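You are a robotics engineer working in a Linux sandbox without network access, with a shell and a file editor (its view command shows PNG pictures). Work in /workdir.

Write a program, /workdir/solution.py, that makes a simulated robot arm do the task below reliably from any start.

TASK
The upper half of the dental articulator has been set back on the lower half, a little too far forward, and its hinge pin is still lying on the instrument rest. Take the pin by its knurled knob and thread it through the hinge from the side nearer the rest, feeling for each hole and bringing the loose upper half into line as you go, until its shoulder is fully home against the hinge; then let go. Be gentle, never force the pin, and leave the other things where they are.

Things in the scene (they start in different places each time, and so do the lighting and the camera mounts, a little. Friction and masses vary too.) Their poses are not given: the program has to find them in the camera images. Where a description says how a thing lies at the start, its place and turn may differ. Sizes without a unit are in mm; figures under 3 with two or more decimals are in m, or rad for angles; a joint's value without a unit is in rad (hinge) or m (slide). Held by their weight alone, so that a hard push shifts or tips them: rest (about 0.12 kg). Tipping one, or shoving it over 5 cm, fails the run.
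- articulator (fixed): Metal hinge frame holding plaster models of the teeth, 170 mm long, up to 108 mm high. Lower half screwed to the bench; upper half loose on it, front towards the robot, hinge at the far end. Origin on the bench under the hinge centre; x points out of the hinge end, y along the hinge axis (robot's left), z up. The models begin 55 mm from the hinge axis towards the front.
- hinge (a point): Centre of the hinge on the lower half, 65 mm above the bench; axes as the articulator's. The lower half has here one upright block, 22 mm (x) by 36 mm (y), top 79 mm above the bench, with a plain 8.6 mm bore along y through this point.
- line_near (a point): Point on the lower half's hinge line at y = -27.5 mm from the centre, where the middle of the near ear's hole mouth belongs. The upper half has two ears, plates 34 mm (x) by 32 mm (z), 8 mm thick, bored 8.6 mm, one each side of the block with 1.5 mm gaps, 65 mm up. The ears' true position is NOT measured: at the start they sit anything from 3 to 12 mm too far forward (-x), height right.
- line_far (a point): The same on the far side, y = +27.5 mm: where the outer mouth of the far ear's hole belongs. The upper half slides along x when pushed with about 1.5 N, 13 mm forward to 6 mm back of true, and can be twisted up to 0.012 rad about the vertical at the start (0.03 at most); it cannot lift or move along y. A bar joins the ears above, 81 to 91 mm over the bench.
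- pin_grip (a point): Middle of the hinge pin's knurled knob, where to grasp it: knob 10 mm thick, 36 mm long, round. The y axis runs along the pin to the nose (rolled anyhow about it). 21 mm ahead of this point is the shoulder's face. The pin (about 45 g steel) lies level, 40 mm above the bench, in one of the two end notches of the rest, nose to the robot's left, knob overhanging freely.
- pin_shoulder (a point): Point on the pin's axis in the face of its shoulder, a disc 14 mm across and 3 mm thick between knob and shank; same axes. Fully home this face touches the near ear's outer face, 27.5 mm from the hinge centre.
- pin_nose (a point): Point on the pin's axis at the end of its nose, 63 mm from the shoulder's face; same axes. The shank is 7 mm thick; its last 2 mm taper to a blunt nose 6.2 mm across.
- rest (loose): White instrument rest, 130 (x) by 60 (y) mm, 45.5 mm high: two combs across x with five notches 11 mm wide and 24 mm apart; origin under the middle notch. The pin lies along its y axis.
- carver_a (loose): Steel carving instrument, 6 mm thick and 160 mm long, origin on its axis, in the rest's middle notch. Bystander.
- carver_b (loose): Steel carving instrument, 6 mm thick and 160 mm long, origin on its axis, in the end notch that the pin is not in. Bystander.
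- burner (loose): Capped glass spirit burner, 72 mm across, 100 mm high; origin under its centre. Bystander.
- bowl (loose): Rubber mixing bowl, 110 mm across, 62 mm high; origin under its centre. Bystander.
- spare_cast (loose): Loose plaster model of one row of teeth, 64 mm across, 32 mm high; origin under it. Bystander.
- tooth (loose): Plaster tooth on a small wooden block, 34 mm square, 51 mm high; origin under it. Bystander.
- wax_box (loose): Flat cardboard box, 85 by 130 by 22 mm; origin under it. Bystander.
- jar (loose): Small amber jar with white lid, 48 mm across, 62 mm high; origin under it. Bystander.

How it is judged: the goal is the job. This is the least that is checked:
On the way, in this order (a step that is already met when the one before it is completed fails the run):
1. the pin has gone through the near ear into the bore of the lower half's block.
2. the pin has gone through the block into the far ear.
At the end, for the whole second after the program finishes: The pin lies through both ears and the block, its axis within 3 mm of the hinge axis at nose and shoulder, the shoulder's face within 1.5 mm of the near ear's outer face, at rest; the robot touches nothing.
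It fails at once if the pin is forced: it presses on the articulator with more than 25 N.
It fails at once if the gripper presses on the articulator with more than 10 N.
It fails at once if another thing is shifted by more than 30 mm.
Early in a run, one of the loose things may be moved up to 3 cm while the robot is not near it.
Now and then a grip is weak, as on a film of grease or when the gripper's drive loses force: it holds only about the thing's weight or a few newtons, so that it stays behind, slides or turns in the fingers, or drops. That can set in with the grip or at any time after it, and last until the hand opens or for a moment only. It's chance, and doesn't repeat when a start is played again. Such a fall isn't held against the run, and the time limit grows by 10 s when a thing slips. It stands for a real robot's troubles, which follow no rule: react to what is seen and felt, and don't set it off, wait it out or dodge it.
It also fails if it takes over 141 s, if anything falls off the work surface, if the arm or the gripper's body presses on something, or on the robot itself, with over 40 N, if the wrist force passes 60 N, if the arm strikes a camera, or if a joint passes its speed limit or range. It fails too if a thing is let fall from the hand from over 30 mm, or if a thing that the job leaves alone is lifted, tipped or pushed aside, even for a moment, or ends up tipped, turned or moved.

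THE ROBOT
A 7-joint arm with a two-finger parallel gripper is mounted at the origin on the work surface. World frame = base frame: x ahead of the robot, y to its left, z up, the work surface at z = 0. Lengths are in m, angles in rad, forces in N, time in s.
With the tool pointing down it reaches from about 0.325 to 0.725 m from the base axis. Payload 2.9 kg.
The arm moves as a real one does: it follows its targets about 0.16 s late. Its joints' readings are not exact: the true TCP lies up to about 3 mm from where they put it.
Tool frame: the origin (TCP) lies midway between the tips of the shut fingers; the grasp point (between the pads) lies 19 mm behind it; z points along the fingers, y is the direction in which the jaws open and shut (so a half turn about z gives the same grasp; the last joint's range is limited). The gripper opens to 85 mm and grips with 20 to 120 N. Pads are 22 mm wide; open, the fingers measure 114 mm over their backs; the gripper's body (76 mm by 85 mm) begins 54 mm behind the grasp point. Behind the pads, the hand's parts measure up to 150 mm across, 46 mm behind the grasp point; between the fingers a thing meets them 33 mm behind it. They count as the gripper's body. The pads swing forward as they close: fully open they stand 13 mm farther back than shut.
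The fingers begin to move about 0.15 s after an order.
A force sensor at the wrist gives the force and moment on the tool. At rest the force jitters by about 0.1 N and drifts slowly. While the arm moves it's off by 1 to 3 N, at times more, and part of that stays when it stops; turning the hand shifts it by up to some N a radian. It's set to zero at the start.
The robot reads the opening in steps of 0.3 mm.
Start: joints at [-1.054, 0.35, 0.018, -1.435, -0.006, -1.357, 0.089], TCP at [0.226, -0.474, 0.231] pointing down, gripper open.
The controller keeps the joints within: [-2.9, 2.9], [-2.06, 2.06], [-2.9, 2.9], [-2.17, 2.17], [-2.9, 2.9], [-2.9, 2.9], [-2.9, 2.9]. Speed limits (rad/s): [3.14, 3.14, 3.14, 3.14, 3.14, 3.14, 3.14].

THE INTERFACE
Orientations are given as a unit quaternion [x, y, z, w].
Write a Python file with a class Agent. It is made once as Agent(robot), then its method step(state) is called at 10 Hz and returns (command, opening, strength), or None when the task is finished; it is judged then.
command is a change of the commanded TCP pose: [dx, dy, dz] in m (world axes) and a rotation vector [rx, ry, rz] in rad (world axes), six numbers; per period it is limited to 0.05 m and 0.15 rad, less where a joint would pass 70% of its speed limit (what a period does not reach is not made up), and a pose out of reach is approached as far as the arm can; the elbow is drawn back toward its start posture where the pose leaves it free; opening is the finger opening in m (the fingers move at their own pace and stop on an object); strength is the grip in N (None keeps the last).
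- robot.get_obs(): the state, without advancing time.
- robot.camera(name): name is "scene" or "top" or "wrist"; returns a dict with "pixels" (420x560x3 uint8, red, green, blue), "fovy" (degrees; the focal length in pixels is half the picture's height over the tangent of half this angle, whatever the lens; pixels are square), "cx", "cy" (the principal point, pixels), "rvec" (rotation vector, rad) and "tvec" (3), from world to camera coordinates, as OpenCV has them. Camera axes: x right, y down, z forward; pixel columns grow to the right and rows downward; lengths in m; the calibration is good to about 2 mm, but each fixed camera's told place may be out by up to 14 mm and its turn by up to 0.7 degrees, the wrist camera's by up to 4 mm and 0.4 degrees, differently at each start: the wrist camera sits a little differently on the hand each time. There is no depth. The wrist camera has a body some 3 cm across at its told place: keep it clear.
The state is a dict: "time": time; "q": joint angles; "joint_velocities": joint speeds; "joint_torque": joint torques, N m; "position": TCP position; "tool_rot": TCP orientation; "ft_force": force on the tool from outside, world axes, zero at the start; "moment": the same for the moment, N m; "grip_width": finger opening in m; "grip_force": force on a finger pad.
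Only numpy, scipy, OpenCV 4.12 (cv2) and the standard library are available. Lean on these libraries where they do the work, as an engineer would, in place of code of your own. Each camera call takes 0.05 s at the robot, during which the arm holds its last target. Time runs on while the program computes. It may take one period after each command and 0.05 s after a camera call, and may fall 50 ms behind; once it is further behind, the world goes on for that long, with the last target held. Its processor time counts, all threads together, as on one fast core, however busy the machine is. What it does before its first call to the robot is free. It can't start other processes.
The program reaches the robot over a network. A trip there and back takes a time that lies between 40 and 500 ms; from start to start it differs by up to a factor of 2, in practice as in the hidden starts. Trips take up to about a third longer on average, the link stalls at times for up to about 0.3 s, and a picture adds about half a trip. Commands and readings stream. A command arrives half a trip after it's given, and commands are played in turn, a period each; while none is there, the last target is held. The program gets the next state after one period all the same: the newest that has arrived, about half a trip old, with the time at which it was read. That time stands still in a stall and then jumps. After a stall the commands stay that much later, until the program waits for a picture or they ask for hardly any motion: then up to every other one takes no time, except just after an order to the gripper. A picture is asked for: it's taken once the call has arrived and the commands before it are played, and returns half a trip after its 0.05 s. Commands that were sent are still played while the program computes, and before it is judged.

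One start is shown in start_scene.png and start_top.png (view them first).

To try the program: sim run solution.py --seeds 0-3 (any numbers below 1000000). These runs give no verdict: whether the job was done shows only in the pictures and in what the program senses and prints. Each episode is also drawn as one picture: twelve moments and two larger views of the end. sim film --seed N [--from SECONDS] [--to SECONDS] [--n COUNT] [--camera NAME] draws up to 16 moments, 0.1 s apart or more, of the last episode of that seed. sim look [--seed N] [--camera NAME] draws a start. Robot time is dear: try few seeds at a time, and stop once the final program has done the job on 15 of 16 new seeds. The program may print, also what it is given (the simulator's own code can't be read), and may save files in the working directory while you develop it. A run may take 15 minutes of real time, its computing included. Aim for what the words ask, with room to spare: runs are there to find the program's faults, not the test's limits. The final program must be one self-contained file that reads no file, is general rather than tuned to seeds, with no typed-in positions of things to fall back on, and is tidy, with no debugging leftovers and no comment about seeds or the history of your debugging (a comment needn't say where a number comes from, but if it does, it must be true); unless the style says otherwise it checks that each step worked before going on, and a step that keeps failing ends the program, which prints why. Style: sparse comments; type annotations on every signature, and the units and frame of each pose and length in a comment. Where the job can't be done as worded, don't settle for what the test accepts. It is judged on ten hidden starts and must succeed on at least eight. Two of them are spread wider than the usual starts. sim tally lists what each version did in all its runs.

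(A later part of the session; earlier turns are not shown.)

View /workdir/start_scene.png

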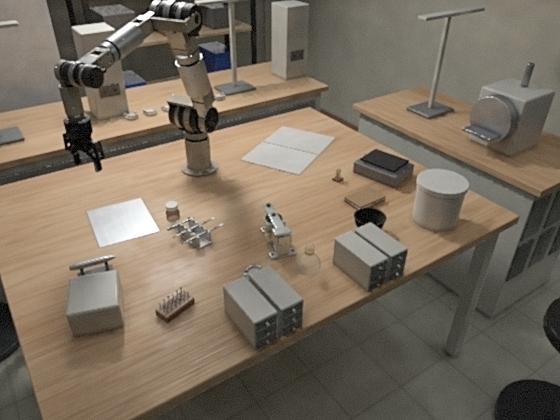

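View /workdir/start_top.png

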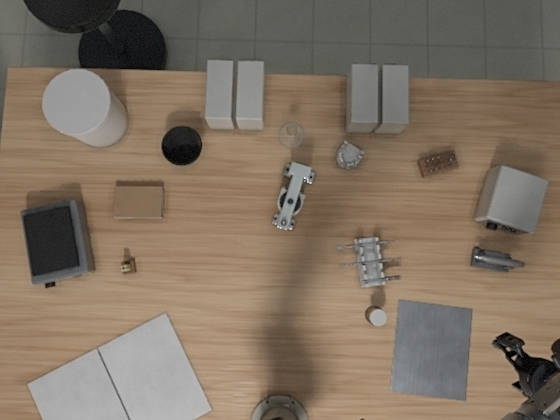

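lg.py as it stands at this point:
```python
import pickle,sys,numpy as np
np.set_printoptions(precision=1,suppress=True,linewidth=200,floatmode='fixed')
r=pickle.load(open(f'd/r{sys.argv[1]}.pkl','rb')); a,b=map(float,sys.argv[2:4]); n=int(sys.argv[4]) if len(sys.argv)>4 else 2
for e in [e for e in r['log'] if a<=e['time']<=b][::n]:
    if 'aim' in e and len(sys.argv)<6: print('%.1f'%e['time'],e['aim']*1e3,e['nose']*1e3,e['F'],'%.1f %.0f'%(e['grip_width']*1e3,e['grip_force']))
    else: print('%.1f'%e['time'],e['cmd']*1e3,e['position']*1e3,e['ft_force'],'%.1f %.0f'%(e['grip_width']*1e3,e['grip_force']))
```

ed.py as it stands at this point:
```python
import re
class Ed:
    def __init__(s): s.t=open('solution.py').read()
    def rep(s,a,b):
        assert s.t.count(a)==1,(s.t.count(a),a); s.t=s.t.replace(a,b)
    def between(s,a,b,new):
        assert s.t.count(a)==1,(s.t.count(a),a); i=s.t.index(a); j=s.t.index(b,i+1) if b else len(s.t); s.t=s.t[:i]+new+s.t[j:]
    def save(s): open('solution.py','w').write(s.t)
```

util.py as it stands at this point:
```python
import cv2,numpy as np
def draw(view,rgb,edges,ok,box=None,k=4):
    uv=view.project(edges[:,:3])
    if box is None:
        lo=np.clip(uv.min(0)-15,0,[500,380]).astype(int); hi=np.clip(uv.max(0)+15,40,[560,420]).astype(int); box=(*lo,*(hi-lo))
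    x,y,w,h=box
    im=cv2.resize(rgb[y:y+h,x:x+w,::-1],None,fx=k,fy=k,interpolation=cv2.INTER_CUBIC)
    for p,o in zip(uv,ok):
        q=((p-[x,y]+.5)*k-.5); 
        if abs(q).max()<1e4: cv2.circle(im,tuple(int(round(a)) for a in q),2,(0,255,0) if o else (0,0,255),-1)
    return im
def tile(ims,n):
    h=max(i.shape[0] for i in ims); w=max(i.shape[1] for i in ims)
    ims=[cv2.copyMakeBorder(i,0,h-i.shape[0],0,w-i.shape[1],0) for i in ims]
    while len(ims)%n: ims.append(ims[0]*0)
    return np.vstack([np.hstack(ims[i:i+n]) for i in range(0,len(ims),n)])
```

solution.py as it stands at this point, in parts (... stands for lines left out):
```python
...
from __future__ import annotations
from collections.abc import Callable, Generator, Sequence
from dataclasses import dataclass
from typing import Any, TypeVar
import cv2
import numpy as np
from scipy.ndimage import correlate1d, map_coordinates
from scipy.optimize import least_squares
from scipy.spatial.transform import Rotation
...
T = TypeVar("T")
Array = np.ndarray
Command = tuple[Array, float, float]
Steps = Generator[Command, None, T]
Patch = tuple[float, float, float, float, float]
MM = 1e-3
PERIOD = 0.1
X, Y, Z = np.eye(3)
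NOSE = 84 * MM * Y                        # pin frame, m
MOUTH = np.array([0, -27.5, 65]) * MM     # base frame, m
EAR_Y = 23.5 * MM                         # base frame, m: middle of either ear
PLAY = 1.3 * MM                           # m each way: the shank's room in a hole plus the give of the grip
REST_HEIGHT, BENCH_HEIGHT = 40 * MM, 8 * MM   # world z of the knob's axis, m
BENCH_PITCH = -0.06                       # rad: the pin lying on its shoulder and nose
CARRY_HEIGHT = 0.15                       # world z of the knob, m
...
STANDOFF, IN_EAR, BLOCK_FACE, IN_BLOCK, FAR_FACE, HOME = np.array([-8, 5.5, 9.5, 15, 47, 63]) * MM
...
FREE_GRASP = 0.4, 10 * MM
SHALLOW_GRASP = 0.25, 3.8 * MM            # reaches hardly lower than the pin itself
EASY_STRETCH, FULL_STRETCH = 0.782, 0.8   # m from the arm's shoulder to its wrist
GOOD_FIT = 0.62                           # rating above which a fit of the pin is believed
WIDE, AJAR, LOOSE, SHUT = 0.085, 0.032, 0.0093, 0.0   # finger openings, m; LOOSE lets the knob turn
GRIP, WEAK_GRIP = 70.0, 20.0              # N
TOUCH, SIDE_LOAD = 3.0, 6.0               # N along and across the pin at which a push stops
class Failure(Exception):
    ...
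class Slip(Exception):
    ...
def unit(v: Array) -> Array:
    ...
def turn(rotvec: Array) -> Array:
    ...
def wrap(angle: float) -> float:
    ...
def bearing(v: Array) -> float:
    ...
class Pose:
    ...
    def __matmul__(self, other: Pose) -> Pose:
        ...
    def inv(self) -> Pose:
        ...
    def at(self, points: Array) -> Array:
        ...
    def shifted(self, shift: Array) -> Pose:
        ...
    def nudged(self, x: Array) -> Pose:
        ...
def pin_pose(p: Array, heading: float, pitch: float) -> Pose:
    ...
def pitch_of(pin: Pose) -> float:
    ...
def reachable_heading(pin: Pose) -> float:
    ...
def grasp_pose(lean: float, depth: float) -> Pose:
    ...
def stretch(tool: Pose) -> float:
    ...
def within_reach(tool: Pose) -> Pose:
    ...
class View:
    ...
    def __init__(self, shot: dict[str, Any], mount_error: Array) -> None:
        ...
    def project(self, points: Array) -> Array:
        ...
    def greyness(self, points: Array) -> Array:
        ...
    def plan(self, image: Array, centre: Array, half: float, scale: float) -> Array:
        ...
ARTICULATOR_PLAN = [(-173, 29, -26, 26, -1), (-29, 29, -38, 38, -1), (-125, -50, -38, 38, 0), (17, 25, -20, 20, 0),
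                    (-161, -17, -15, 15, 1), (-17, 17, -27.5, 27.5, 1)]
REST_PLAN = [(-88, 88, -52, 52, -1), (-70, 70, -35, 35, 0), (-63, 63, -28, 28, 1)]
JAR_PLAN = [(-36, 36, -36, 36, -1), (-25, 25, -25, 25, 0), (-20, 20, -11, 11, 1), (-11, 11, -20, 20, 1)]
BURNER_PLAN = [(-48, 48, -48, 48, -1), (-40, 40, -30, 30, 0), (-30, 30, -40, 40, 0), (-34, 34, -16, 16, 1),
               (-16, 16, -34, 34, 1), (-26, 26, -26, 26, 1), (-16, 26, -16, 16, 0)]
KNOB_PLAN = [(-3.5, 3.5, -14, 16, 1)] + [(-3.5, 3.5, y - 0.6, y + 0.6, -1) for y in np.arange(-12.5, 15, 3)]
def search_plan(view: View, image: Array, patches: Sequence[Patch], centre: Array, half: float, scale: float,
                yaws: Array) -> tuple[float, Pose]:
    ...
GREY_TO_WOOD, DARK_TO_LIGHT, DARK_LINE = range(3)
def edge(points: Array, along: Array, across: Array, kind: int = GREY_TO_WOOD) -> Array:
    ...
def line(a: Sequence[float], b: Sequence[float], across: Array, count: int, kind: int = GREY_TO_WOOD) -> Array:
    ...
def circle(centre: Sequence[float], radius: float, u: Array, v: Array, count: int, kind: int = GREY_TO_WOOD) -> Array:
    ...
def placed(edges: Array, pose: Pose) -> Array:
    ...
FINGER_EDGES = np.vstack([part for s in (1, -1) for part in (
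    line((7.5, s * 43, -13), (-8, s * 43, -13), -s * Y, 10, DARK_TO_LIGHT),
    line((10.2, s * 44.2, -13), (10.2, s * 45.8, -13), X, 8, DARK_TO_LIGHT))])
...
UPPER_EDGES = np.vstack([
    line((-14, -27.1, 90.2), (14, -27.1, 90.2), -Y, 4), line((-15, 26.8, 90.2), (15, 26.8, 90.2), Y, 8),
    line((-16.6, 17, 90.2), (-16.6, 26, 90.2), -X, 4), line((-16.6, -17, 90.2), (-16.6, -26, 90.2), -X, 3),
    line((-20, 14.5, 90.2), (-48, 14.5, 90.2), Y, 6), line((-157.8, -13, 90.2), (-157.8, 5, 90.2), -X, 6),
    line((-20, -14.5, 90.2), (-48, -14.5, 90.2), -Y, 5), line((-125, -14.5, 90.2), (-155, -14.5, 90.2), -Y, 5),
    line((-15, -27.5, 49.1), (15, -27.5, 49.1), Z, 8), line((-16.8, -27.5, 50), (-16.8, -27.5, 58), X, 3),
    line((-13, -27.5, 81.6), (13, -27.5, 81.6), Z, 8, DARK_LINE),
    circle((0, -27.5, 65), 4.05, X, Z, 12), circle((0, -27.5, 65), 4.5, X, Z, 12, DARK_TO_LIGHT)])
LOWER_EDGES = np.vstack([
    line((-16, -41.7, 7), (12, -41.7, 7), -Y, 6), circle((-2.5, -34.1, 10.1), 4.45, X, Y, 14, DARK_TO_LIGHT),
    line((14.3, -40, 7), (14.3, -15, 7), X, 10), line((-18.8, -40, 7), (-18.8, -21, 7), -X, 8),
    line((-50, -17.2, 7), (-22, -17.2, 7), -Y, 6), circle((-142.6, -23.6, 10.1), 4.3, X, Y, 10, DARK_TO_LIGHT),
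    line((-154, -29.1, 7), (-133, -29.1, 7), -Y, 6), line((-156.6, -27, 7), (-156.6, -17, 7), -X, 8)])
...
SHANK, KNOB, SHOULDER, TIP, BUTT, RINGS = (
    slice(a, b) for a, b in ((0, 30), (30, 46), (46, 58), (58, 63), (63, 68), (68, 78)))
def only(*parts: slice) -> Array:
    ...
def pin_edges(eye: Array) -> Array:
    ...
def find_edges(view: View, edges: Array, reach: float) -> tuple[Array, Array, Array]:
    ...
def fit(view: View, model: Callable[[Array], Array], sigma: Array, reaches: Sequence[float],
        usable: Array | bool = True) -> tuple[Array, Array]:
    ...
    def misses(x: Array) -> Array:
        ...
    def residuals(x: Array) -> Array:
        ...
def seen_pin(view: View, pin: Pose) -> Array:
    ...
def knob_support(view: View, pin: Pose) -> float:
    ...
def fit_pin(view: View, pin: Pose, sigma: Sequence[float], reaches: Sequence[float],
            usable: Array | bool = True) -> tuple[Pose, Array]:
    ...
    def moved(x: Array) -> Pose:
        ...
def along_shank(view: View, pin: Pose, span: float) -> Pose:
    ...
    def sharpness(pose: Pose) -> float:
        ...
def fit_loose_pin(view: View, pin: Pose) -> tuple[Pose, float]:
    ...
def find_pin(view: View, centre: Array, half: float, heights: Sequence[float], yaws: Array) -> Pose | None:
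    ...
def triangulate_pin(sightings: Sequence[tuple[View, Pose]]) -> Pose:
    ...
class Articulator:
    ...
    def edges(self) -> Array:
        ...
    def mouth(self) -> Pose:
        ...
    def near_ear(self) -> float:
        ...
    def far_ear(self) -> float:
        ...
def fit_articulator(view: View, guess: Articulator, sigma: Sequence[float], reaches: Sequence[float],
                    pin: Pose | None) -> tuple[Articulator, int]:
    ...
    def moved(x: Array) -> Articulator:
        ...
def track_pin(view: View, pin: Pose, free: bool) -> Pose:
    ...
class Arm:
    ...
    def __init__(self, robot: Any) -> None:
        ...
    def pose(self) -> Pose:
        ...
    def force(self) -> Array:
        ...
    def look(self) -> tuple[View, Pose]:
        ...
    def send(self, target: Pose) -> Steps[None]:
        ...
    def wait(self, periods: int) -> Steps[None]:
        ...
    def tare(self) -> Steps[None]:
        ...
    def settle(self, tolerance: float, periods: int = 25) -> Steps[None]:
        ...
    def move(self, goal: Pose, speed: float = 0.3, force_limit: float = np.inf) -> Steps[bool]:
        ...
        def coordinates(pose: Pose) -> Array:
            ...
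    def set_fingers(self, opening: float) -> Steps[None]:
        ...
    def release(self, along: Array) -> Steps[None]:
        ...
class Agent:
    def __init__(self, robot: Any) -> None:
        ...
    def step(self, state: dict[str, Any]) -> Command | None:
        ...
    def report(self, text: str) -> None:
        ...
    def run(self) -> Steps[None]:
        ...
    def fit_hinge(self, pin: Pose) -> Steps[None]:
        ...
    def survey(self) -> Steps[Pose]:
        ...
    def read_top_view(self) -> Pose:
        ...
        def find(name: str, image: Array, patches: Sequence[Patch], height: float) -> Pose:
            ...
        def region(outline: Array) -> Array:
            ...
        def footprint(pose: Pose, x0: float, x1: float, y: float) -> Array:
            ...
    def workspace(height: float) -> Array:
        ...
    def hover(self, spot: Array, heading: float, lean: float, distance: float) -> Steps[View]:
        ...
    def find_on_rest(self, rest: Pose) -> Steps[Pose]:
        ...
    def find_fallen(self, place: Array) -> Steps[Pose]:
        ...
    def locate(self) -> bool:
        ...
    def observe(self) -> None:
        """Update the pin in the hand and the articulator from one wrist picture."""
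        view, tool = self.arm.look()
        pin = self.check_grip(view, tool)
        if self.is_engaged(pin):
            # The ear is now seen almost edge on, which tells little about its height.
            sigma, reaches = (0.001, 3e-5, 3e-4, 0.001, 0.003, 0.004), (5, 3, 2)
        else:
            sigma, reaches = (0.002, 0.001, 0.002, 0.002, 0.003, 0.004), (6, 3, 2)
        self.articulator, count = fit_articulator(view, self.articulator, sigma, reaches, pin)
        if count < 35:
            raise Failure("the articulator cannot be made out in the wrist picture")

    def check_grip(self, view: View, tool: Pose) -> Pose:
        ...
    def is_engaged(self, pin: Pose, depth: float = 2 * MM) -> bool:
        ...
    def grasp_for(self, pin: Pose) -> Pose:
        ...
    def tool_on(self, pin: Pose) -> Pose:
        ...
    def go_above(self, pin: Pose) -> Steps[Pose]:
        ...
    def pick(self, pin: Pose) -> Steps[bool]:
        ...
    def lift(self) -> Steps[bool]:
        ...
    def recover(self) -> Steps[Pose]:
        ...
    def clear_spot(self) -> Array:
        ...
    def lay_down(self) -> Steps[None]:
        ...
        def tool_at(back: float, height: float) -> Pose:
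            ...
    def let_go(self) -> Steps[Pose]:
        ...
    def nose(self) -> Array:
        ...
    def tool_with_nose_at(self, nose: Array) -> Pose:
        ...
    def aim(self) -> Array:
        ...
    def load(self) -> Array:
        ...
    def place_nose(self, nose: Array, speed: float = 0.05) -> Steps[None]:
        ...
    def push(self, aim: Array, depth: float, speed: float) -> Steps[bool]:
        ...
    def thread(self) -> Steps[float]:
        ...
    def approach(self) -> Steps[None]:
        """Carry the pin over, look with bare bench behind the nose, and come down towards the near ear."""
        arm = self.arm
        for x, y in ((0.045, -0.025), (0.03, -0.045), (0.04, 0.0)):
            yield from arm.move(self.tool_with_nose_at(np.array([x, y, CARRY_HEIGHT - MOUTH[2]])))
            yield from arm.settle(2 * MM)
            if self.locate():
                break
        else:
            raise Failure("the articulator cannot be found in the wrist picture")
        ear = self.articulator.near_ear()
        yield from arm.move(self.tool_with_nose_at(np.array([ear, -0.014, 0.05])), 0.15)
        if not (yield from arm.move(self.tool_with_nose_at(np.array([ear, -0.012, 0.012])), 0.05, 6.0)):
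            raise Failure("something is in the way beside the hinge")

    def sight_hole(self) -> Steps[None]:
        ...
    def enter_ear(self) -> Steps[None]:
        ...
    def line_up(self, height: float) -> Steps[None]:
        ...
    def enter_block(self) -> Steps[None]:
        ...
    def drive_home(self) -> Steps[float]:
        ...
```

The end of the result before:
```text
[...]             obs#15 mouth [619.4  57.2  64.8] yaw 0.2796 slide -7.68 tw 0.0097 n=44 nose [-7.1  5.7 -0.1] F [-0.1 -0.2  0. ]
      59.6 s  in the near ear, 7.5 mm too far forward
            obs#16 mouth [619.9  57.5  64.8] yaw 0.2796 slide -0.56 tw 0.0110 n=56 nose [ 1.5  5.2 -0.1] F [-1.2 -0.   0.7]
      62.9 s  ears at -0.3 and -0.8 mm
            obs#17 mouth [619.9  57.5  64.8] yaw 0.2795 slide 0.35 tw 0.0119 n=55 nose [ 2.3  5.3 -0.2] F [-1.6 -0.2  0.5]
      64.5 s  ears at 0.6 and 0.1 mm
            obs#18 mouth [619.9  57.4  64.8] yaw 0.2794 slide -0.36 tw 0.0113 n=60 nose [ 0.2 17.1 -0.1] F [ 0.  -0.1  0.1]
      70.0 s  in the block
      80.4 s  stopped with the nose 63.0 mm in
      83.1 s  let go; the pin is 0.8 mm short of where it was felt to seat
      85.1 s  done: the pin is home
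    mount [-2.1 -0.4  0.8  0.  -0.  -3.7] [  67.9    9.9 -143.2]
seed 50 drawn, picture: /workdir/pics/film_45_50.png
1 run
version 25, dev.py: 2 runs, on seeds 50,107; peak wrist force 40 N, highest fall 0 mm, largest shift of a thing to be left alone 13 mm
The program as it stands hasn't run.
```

```bash
cd /workdir && python3 lg.py 10307 25 29 1; sim film --seed 107 --from 25.6 --to 28.4 --n 8 --camera wrist; sim film --seed 107 --from 26.4 --to 28 --n 4 --camera scene
```

```text
25.1 [ 23.3 -29.3  74.2] [ 32.5 -34.5  82.5] [-0.0  0.3 -0.6] 7.1 68
25.2 [ 19.0 -26.8  70.1] [ 32.4 -34.4  82.4] [-0.1  0.3 -0.4] 7.1 68
25.3 [ 14.3 -24.1  65.9] [ 31.6 -34.2  81.5] [-0.6 -0.1  0.2] 7.1 68
25.4 [  9.5 -21.5  61.6] [ 30.8 -33.2  76.4] [ 0.2  0.1 -1.4] 7.1 68
25.5 [  5.1 -19.0  57.8] [ 30.1 -30.9  75.5] [ 0.6  0.3 -0.1] 7.1 68
25.6 [  1.3 -16.9  54.5] [ 28.8 -29.9  74.8] [0.1 0.4 0.0] 7.1 68
25.7 [ -1.7 -15.3  52.1] [ 26.1 -28.3  72.2] [ 0.3 -0.2 -0.8] 7.1 68
25.8 [ -3.5 -14.3  50.5] [ 23.2 -26.0  69.6] [ 0.6  0.0 -0.3] 7.1 68
25.9 [ -4.2 -14.0  50.0] [ 17.5 -22.8  66.0] [-2.0  0.7 -0.1] 7.1 68
26.0 [ -4.2 -14.0  49.4] [ 13.6 -20.5  62.9] [-0.0  0.7  0.2] 7.1 68
26.0 [ -4.2 -13.9  47.5] [ 10.0 -18.4  60.0] [-0.2  0.5 -0.2] 7.1 68
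26.2 [ -4.2 -13.7  44.4] [  4.3 -15.8  55.5] [-0.4  1.2 -0.5] 7.1 68
26.3 [ -4.2 -13.5  40.5] [ -0.6 -15.7  51.2] [-0.5 -0.1 -0.0] 7.1 68
26.4 [ -4.2 -13.3  35.9] [ -3.8 -16.3  48.7] [ 0.2  0.2 -0.2] 7.1 68
26.5 [ -4.2 -13.0  31.0] [ -5.9 -18.2  47.1] [-0.1  0.2 -0.8] 7.1 68
26.6 [ -4.2 -12.7  26.1] [ -5.8 -19.4  47.0] [-0.2 -0.7 -0.3] 7.1 68
26.7 [ -4.2 -12.5  21.5] [ -5.2 -15.9  47.4] [-0.1 -0.0 -0.1] 7.1 68
26.8 [ -4.2 -12.3  17.6] [ -4.5 -12.8  46.8] [-0.3  0.3 -0.6] 7.1 68
26.8 [ -4.2 -12.1  14.5] [ -4.0 -11.5  46.6] [ 0.0  0.4 -0.3] 7.1 68
27.0 [ -4.2 -12.0  12.6] [ -3.2 -10.1  45.1] [ 0.2 -0.0  0.3] 7.1 68
27.1 [ -4.2 -12.0  12.0] [ -3.3 -11.3  39.6] [ 0.3  0.1 -0.4] 7.1 68
27.2 [ -4.2 -12.0  12.7] [ -3.2 -12.2  34.2] [-3.3 -0.4  8.8] 7.1 73
27.3 [ -4.1 -12.0  14.8] [ -0.5 -12.3  34.2] [-3.3  0.6 17.6] 7.1 75
27.4 [ -3.9 -12.1  18.0] [  2.7 -12.4  33.8] [-6.1  1.0 28.2] 7.1 79
27.5 [ -3.8 -12.1  22.0] [  5.7 -12.6  33.3] [-6.2  0.6 31.4] 7.1 80
27.6 [ -3.6 -12.2  26.2] [  8.5 -13.2  33.1] [-6.0  1.5 31.6] 7.1 80
27.7 [ -3.5 -12.2  30.1] [ 10.3 -13.5  32.8] [-6.3  0.8 36.0] 7.1 81
27.8 [ -3.4 -12.3  33.4] [ 10.6 -13.6  32.7] [-7.1  1.3 37.5] 7.1 82
27.9 [ -3.3 -12.3  35.5] [ 10.6 -13.6  32.7] [-6.9  1.0 38.1] 7.1 82
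28.0 [ -3.2 -12.3  36.2] [ 10.7 -13.6  32.6] [-6.9  1.0 39.0] 7.1 82
28.1 [ -3.2 -12.3  36.2] [ 10.4 -13.5  32.7] [-0.8  0.7 30.8] 7.1 76
picture: /workdir/pics/part_2_107.png
picture: /workdir/pics/part_3_107.png
```

View /workdir/pics/part_2_107.png

```bash
cd /workdir && python3 - <<'E'
import pickle; from solution import *
np.set_printoptions(precision=1,suppress=True)
r=pickle.load(open('d/r10307.pkl','rb')); c=r['shots'][6]; v=View(c,c['me']); m=Pose(np.array([690.9,73.6,0])*MM,np.eye(3))
e=r['log'][-1]; T=Pose(np.array(e['position']),Rotation.from_quat(e['tool_rot']).as_matrix()); pin=T@Pose(*c['held']); yaw=bearing(pin.r[:,1])-np.pi/2; print(yaw,np.round(T.r[:,2],2).tolist())
m=Pose(m.p,turn(Z*yaw)); ims=[]
for z in (0.03,0.07,0.1):
    cen=m.at(np.array([0,-.08,z])); ims.append(np.dstack([v.plan(c['pixels'][...,k].astype(np.float32),cen,.08,.0003) for k in (2,1,0)]).copy())
    for a,b in (((0,-.16,0),(0,0,0)),((-.08,-.1,0),(.08,-.1,0))):
        P=[np.int32((m.at(np.array(q))-cen+.08)[:2]/.0003).tolist() for q in (a,b)]; cv2.line(ims[-1],*P,(0,255,0),1)
cv2.imwrite('m.png',np.hstack(ims))
E
```

View /workdir/m.png

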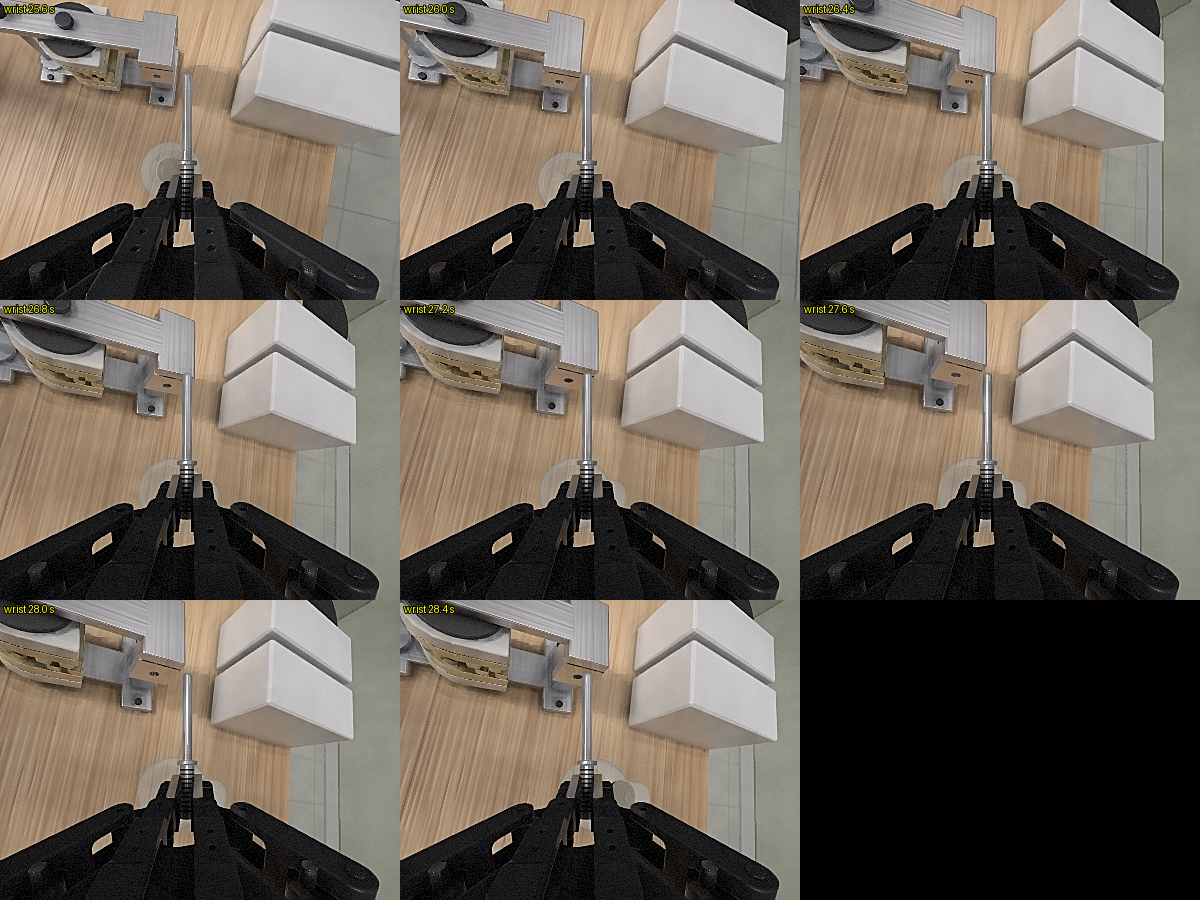

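```text
0.12021058691193343 [0.42, 0.45, -0.79]
[ WARN:0@0.475] global loadsave.cpp:1063 imwrite_ Unsupported depth image for selected encoder is fallbacked to CV_8U.
```

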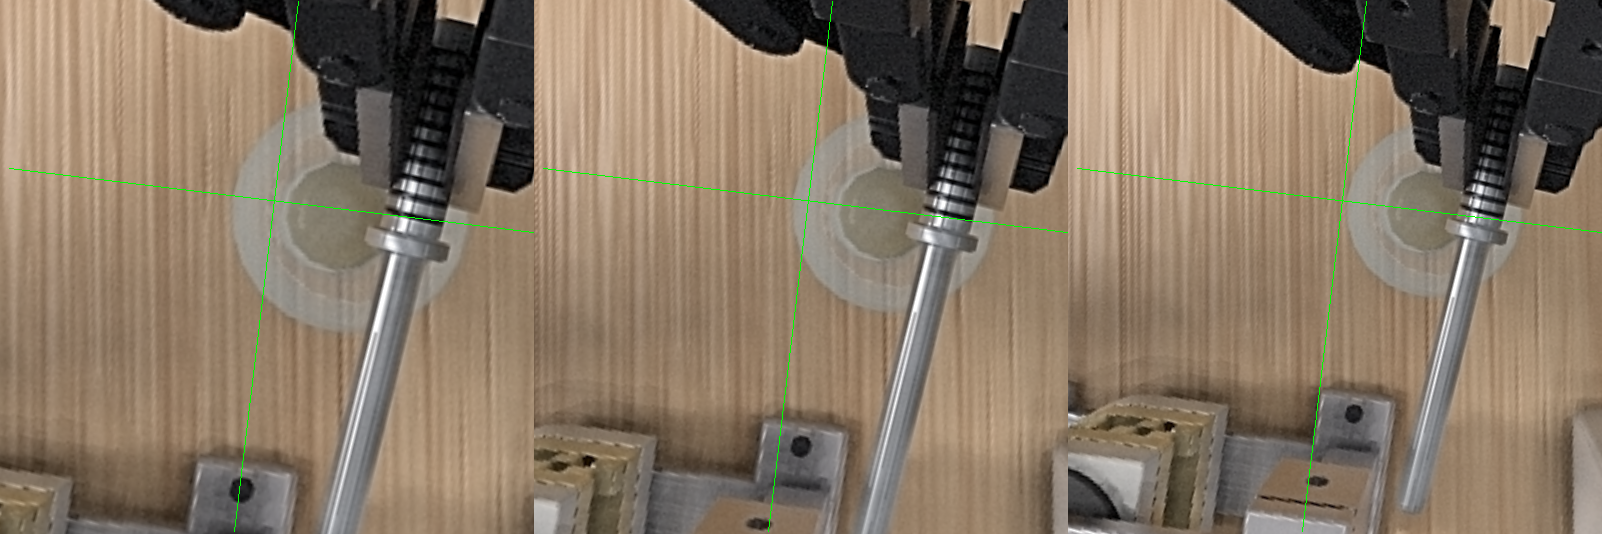

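```bash
cd /workdir && cat > p.py <<'E'
from ed import Ed
e=Ed()
e.rep('''        if not (yield from arm.move(self.tool_with_nose_at(np.array([ear, -0.012, 0.012])), 0.05, 6.0)):
''','''        speed = 0.006 if self.roll else 0.05
        if not (yield from arm.move(self.tool_with_nose_at(np.array([ear, -0.012, 0.012])), speed, 6.0)):
''')
e.rep('if count < 35:','if count < 30:')
e.save()
E
python3 p.py; awk 'length>120{print FILENAME":"FNR": "length}' solution.py
(for s in 108-109 110-111 112-113 114-115; do sim run solution.py --seeds $s > w$s.txt 2>&1 & done; wait); cat w1*.txt | grep -v "ears at\|in the block\|in the near\|^. run\|printed"
```

```text
seed 108: ran (80.78 s, 1.2 s of it while the program computed)
  peaks (forces smoothed over 0.04 s; joint_speed as a share of its limit): {'wrist_N': 7.53, 'joint_speed': 0.33}
      18.0 s  gripped with 24 N
      20.6 s  the nose has moved in the hand by [-0.  -1.1 -8.7] mm
      20.6 s  slip: the pin stayed behind
      22.0 s  the hold is poor: gripping again
      31.0 s  gripped with 69 N
      73.3 s  stopped with the nose 63.0 mm in
      76.3 s  let go; the pin is 0.4 mm short of where it was felt to seat
      78.9 s  done: the pin is home
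seed 109: ran (68.18 s, 1.19 s of it while the program computed)
  peaks (forces smoothed over 0.04 s; joint_speed as a share of its limit): {'wrist_N': 7.0, 'joint_speed': 0.38}
      18.1 s  gripped with 69 N
      61.5 s  stopped with the nose 63.4 mm in
      64.4 s  let go; the pin is 0.4 mm short of where it was felt to seat
      66.3 s  done: the pin is home
seed 108 drawn, picture: /workdir/pics/film_51_108.png
seed 109 drawn, picture: /workdir/pics/film_51_109.png
seed 110: ran (68.36 s, 1.1 s of it while the program computed)
  peaks (forces smoothed over 0.04 s; joint_speed as a share of its limit): {'wrist_N': 5.82, 'joint_speed': 0.4}
       0.5 s  the burner is in the way: going in with the hand rolled aside
      17.2 s  gripped with 69 N
      62.7 s  stopped with the nose 62.4 mm in
      65.0 s  let go; the pin is 0.9 mm short of where it was felt to seat
      66.7 s  done: the pin is home
seed 111: ran (63.48 s, 1.04 s of it while the program computed)
  peaks (forces smoothed over 0.04 s; joint_speed as a share of its limit): {'wrist_N': 5.95, 'joint_speed': 0.34}
      17.6 s  gripped with 69 N
      57.5 s  stopped with the nose 63.2 mm in
      59.9 s  let go; the pin is 0.7 mm short of where it was felt to seat
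      61.8 s  done: the pin is home
seed 110 drawn, picture: /workdir/pics/film_50_110.png
seed 111 drawn, picture: /workdir/pics/film_50_111.png
seed 112: ran (60.72 s, 1.13 s of it while the program computed)
  peaks (forces smoothed over 0.04 s; joint_speed as a share of its limit): {'wrist_N': 6.57, 'joint_speed': 0.37}
      14.8 s  gripped with 69 N
      54.6 s  stopped with the nose 62.9 mm in
      57.2 s  let go; the pin is 0.1 mm short of where it was felt to seat
      59.0 s  done: the pin is home
seed 113: ran (67.68 s, 1.25 s of it while the program computed)
  peaks (forces smoothed over 0.04 s; joint_speed as a share of its limit): {'wrist_N': 6.66, 'joint_speed': 0.35}
      17.8 s  gripped with 69 N
      61.1 s  stopped with the nose 62.8 mm in
      63.8 s  let go; the pin is 0.7 mm short of where it was felt to seat
      65.8 s  done: the pin is home
seed 112 drawn, picture: /workdir/pics/film_53_112.png
seed 113 drawn, picture: /workdir/pics/film_53_113.png
seed 114: ran (71.08 s, 1.13 s of it while the program computed)
  peaks (forces smoothed over 0.04 s; joint_speed as a share of its limit): {'wrist_N': 7.7, 'joint_speed': 0.38}
      15.4 s  gripped with 69 N
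      55.0 s  stopped with the nose 63.0 mm in
      57.2 s  let go; the pin is 1.4 mm short of where it was felt to seat
      61.8 s  gripped with 69 N
      65.0 s  stopped with the nose 62.9 mm in
      67.5 s  let go; the pin is 0.2 mm short of where it was felt to seat
      69.3 s  done: the pin is home
seed 115: ran (93.63 s, 2.56 s of it while the program computed)
  peaks (forces smoothed over 0.04 s; joint_speed as a share of its limit): {'wrist_N': 5.59, 'joint_speed': 0.33}
      15.5 s  gripped with 69 N
      22.6 s  slip: the nose has sunk
      42.1 s  the pin lies at [ 0.615 -0.018  0.009] m, pitched -0.03 rad
      49.2 s  gripped with 70 N
      87.8 s  stopped with the nose 63.2 mm in
      90.3 s  let go; the pin is 0.3 mm short of where it was felt to seat
      92.0 s  done: the pin is home
seed 114 drawn, picture: /workdir/pics/film_49_114.png
seed 115 drawn, picture: /workdir/pics/film_49_115.png
```

```bash
cd /workdir && (for s in 116-117 118-119 120-121 122-123; do sim run solution.py --seeds $s > x$s.txt 2>&1 & done; wait); cat x1*.txt | grep -v "ears at\|in the block\|in the near\|^. run\|printed"; sim tally | tail -2; sim film --seed 115 --from 17 --to 23 --n 8 --camera wrist
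```

```text
seed 116: ran (65.72 s, 0.79 s of it while the program computed)
  peaks (forces smoothed over 0.04 s; joint_speed as a share of its limit): {'wrist_N': 6.26, 'joint_speed': 0.38}
      16.7 s  gripped with 69 N
      59.2 s  stopped with the nose 63.0 mm in
      61.8 s  let go; the pin is 0.5 mm short of where it was felt to seat
      63.8 s  done: the pin is home
seed 117: ran (70.01 s, 1.22 s of it while the program computed)
  peaks (forces smoothed over 0.04 s; joint_speed as a share of its limit): {'wrist_N': 7.02, 'joint_speed': 0.38}
      14.8 s  gripped with 69 N
      54.5 s  stopped with the nose 63.0 mm in
      56.5 s  let go; the pin is 1.6 mm short of where it was felt to seat
      60.9 s  gripped with 68 N
      63.8 s  stopped with the nose 62.7 mm in
      66.5 s  let go; the pin is 0.2 mm short of where it was felt to seat
      68.3 s  done: the pin is home
seed 116 drawn, picture: /workdir/pics/film_61_116.png
seed 117 drawn, picture: /workdir/pics/film_61_117.png
seed 118: ran (107.65 s, 1.52 s of it while the program computed)
  peaks (forces smoothed over 0.04 s; joint_speed as a share of its limit): {'wrist_N': 6.73, 'joint_speed': 0.37}
       0.6 s  the burner is in the way: going in with the hand rolled aside
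      15.8 s  gripped with 69 N
      45.7 s  the nose met the ear's face
      55.4 s  the nose met the ear's face
      65.6 s  the nose met the ear's face
      74.7 s  the nose met the ear's face
      85.0 s  the nose met the ear's face
      94.6 s  the nose met the ear's face
     105.2 s  the nose met the ear's face
     105.8 s  giving up: the near ear's hole cannot be found
seed 119: ran (59.27 s, 1.22 s of it while the program computed)
  peaks (forces smoothed over 0.04 s; joint_speed as a share of its limit): {'wrist_N': 6.98, 'joint_speed': 0.35}
      14.2 s  gripped with 68 N
      53.4 s  stopped with the nose 63.5 mm in
      55.9 s  let go; the pin is 0.5 mm short of where it was felt to seat
      57.6 s  done: the pin is home
seed 118 drawn, picture: /workdir/pics/film_58_118.png
seed 119 drawn, picture: /workdir/pics/film_58_119.png
seed 120: ran (59.88 s, 0.97 s of it while the program computed)
  peaks (forces smoothed over 0.04 s; joint_speed as a share of its limit): {'wrist_N': 6.91, 'joint_speed': 0.32}
      15.5 s  gripped with 68 N
      53.7 s  stopped with the nose 63.4 mm in
      56.4 s  let go; the pin is 0.5 mm short of where it was felt to seat
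      58.2 s  done: the pin is home
seed 121: ran (62.48 s, 1.12 s of it while the program computed)
  peaks (forces smoothed over 0.04 s; joint_speed as a share of its limit): {'wrist_N': 6.15, 'joint_speed': 0.37}
      16.3 s  gripped with 69 N
      56.4 s  stopped with the nose 63.1 mm in
      58.9 s  let go; the pin is 0.4 mm short of where it was felt to seat
      60.7 s  done: the pin is home
seed 120 drawn, picture: /workdir/pics/film_59_120.png
seed 121 drawn, picture: /workdir/pics/film_59_121.png
seed 122: ran (61.98 s, 0.83 s of it while the program computed)
  peaks (forces smoothed over 0.04 s; joint_speed as a share of its limit): {'wrist_N': 6.86, 'joint_speed': 0.36}
      15.4 s  gripped with 69 N
      55.1 s  stopped with the nose 63.1 mm in
      57.9 s  let go; the pin is 0.5 mm short of where it was felt to seat
      60.2 s  done: the pin is home
seed 123: ran (67.9 s, 1.01 s of it while the program computed)
  peaks (forces smoothed over 0.04 s; joint_speed as a share of its limit): {'wrist_N': 6.92, 'joint_speed': 0.33}
      17.1 s  gripped with 68 N
      61.4 s  stopped with the nose 63.3 mm in
      64.0 s  let go; the pin is 0.8 mm short of where it was felt to seat
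      66.0 s  done: the pin is home
seed 122 drawn, picture: /workdir/pics/film_55_122.png
seed 123 drawn, picture: /workdir/pics/film_55_123.png
version 25, dev.py: 2 runs, on seeds 50,107; peak wrist force 40 N, highest fall 0 mm, largest shift of a thing to be left alone 13 mm
version 26, solution.py as it stands: 16 runs, on seeds 108-123; peak wrist force 8 N, highest fall 6 mm, largest shift of a thing to be left alone 0 mm
picture: /workdir/pics/part_4_115.png
```

```bash
cd /workdir && python3 - <<'E'
import cv2,glob,numpy as np
from util import tile
ims=[]
for s in range(108,124):
    im=cv2.imread(glob.glob(f'pics/film_*_{s}.png')[0]); c=cv2.resize(im[675:1000,130:470],None,fx=1.25,fy=1.25,interpolation=cv2.INTER_CUBIC); cv2.putText(c,str(s),(4,24),0,.8,(255,255,0),2); ims.append(c)
cv2.imwrite('m.png',tile(ims,4))
E
```

View /workdir/m.png

View /workdir/pics/film_58_118.png

View /workdir/pics/part_4_115.png

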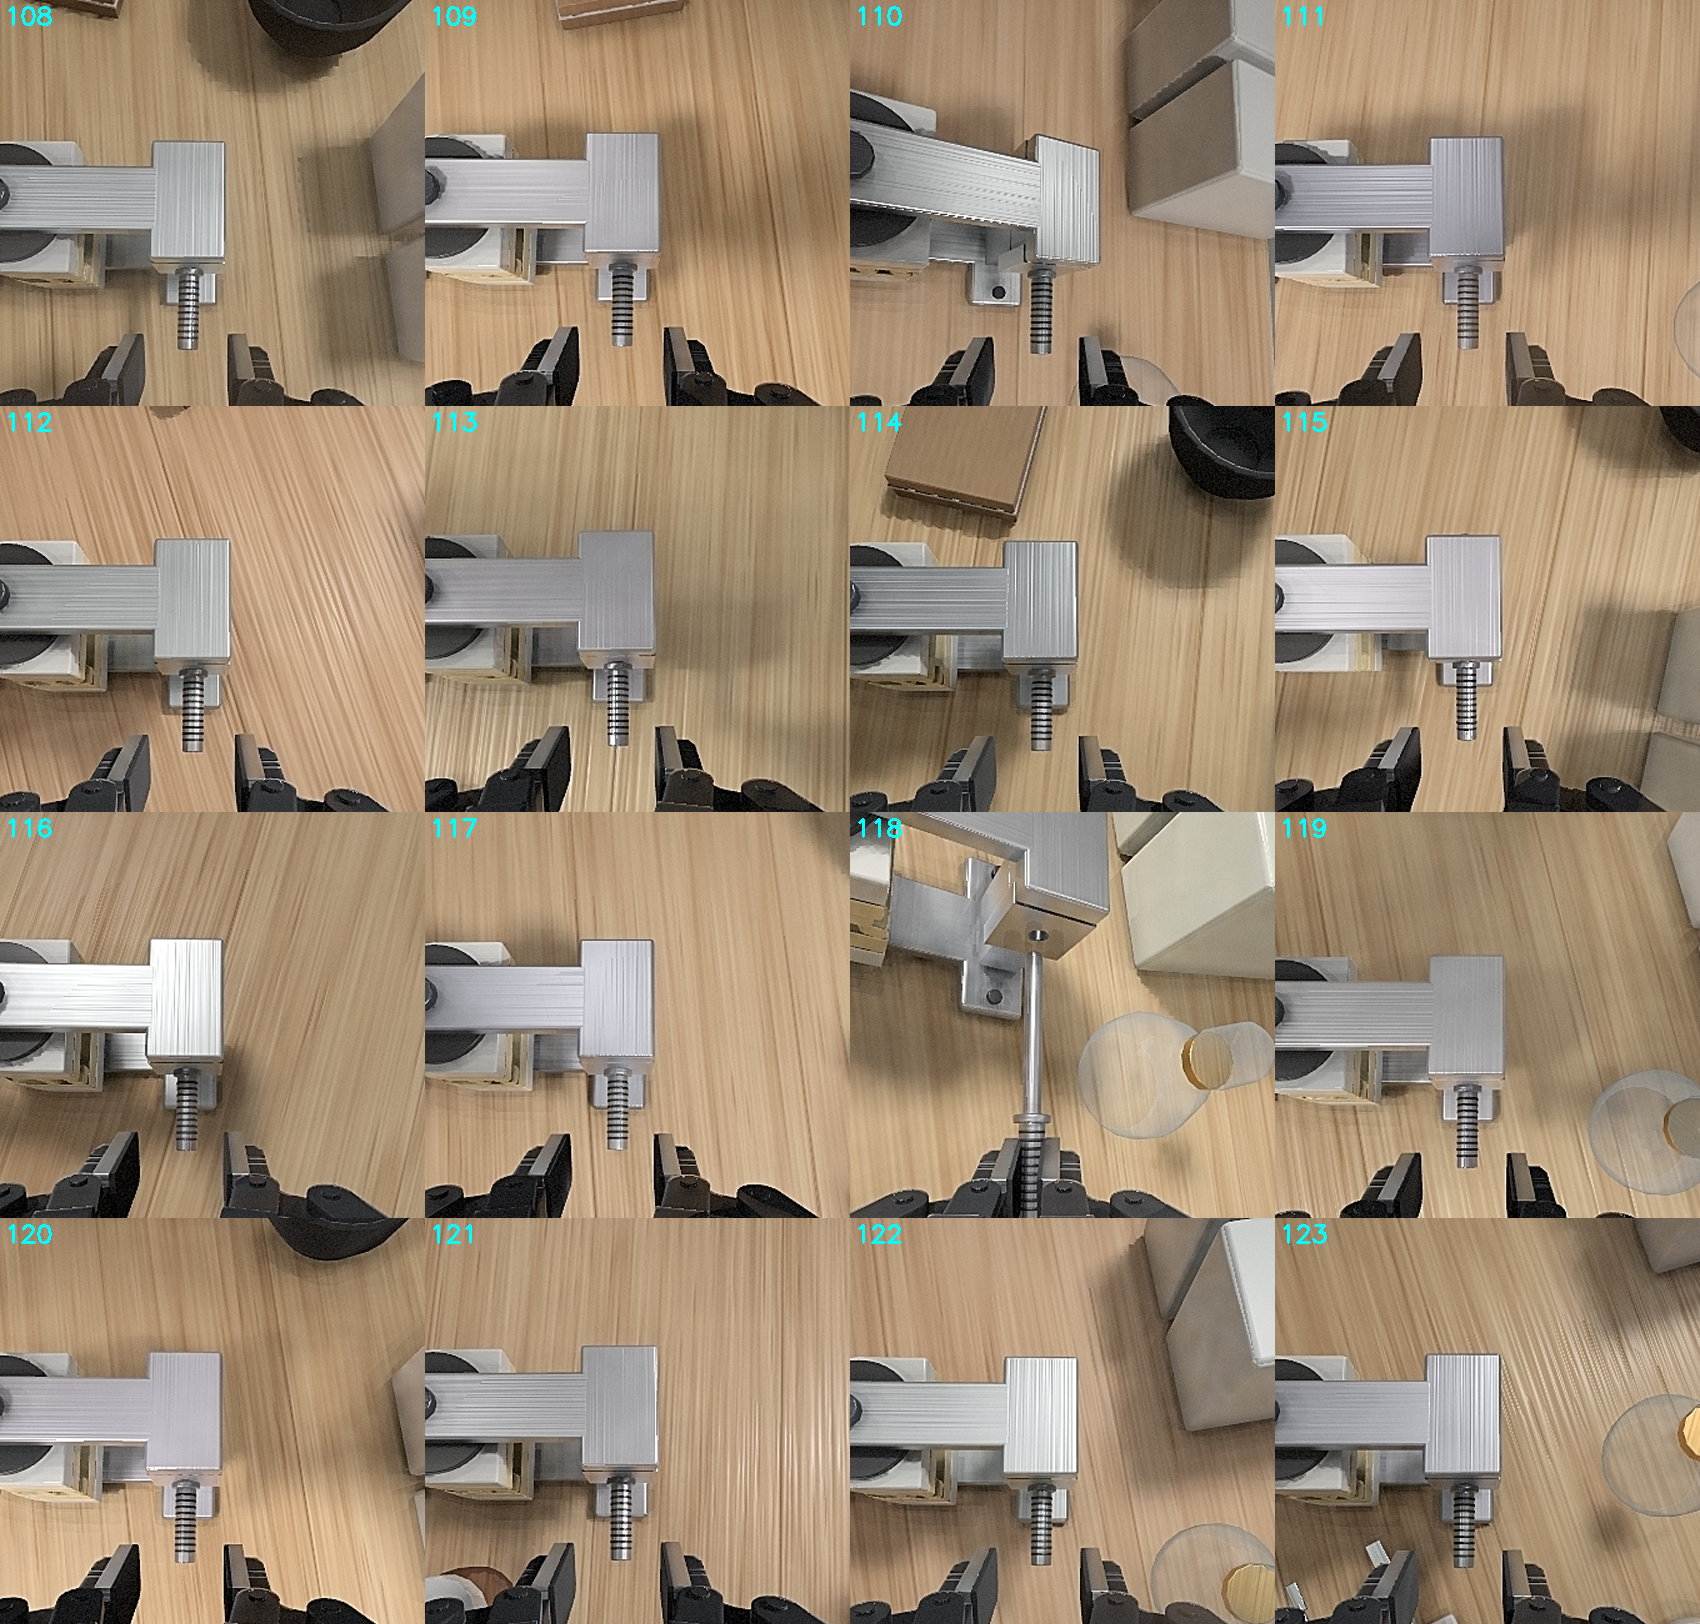

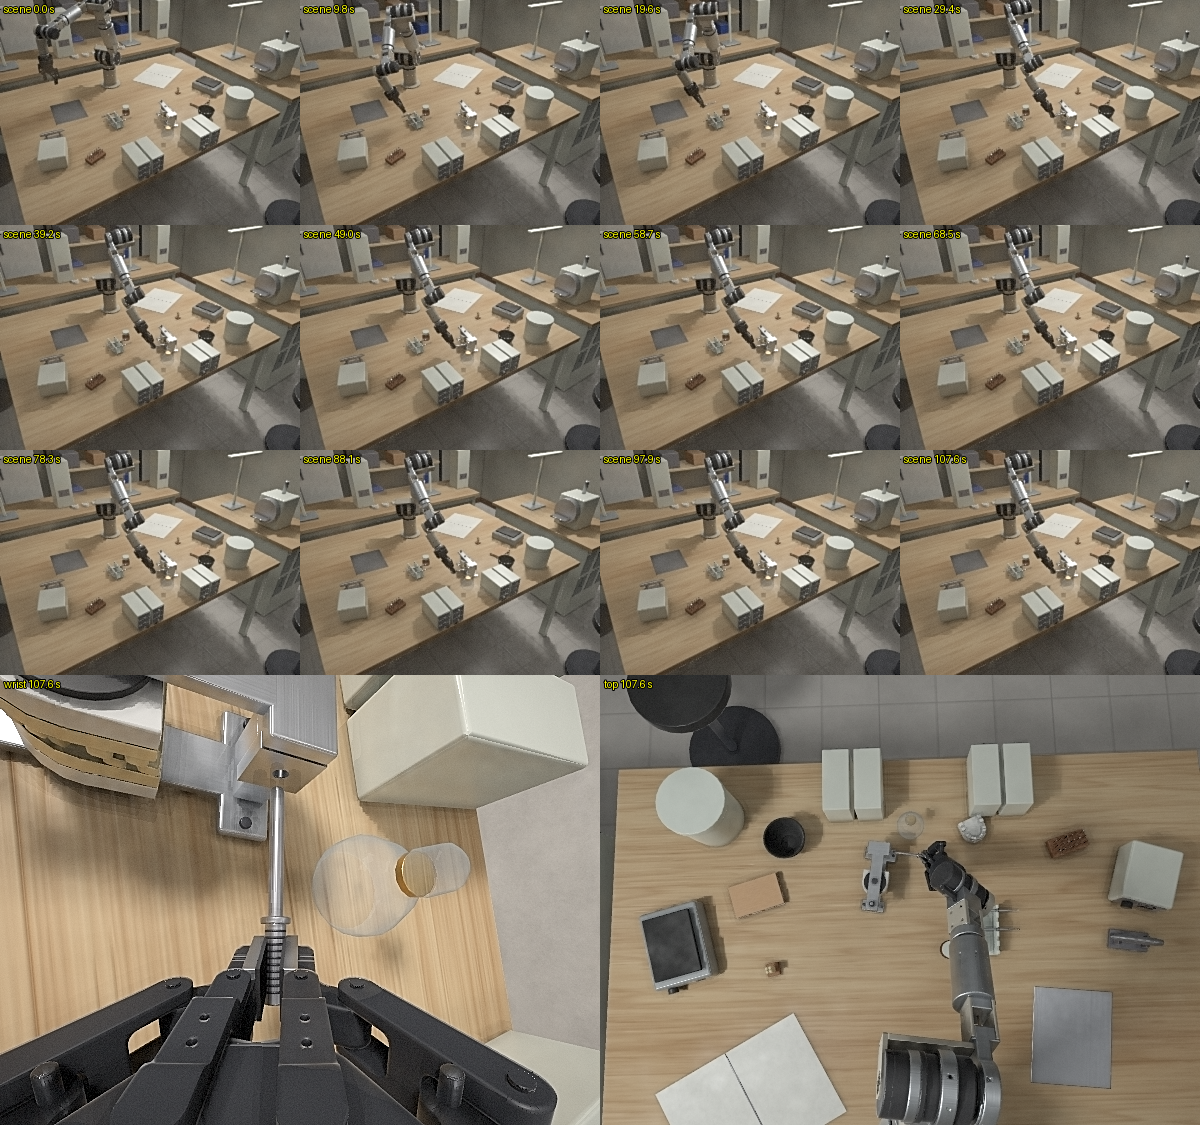

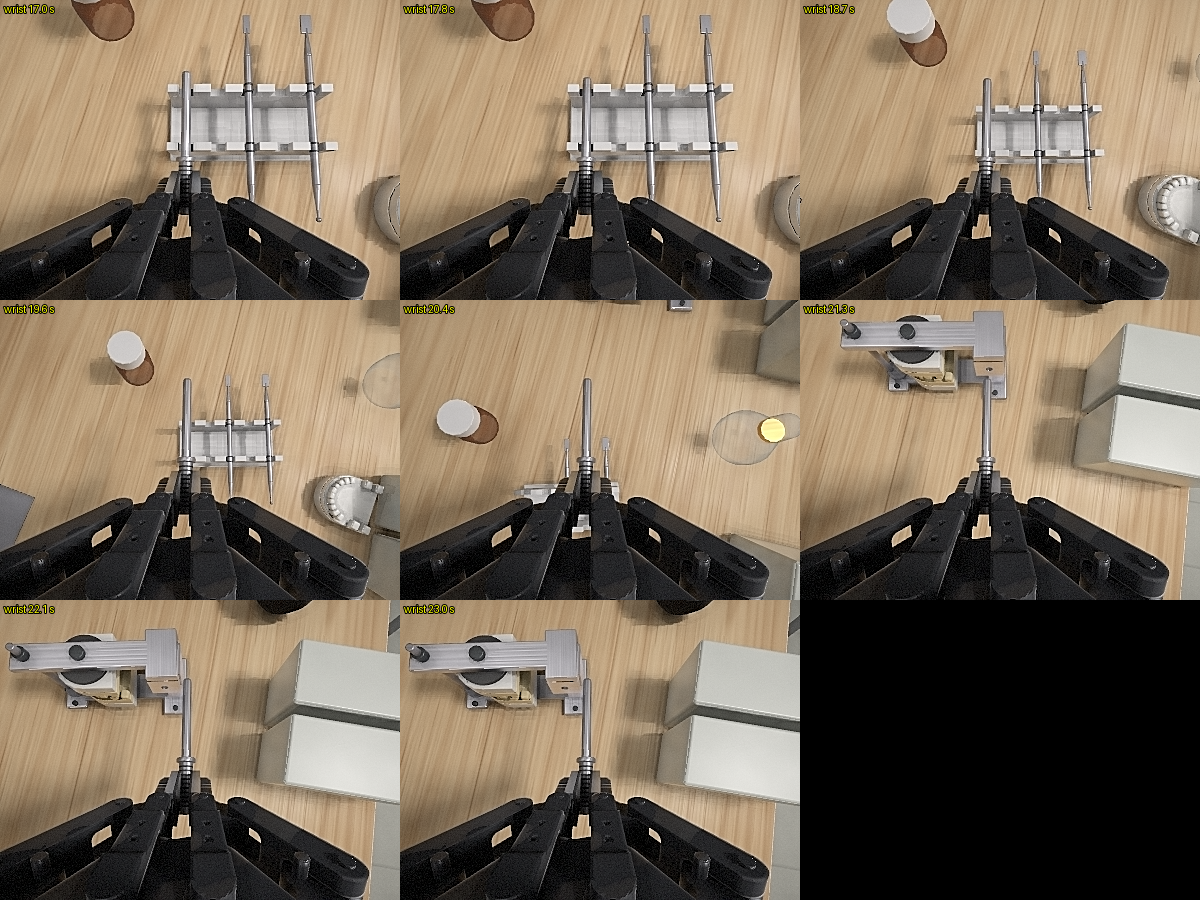

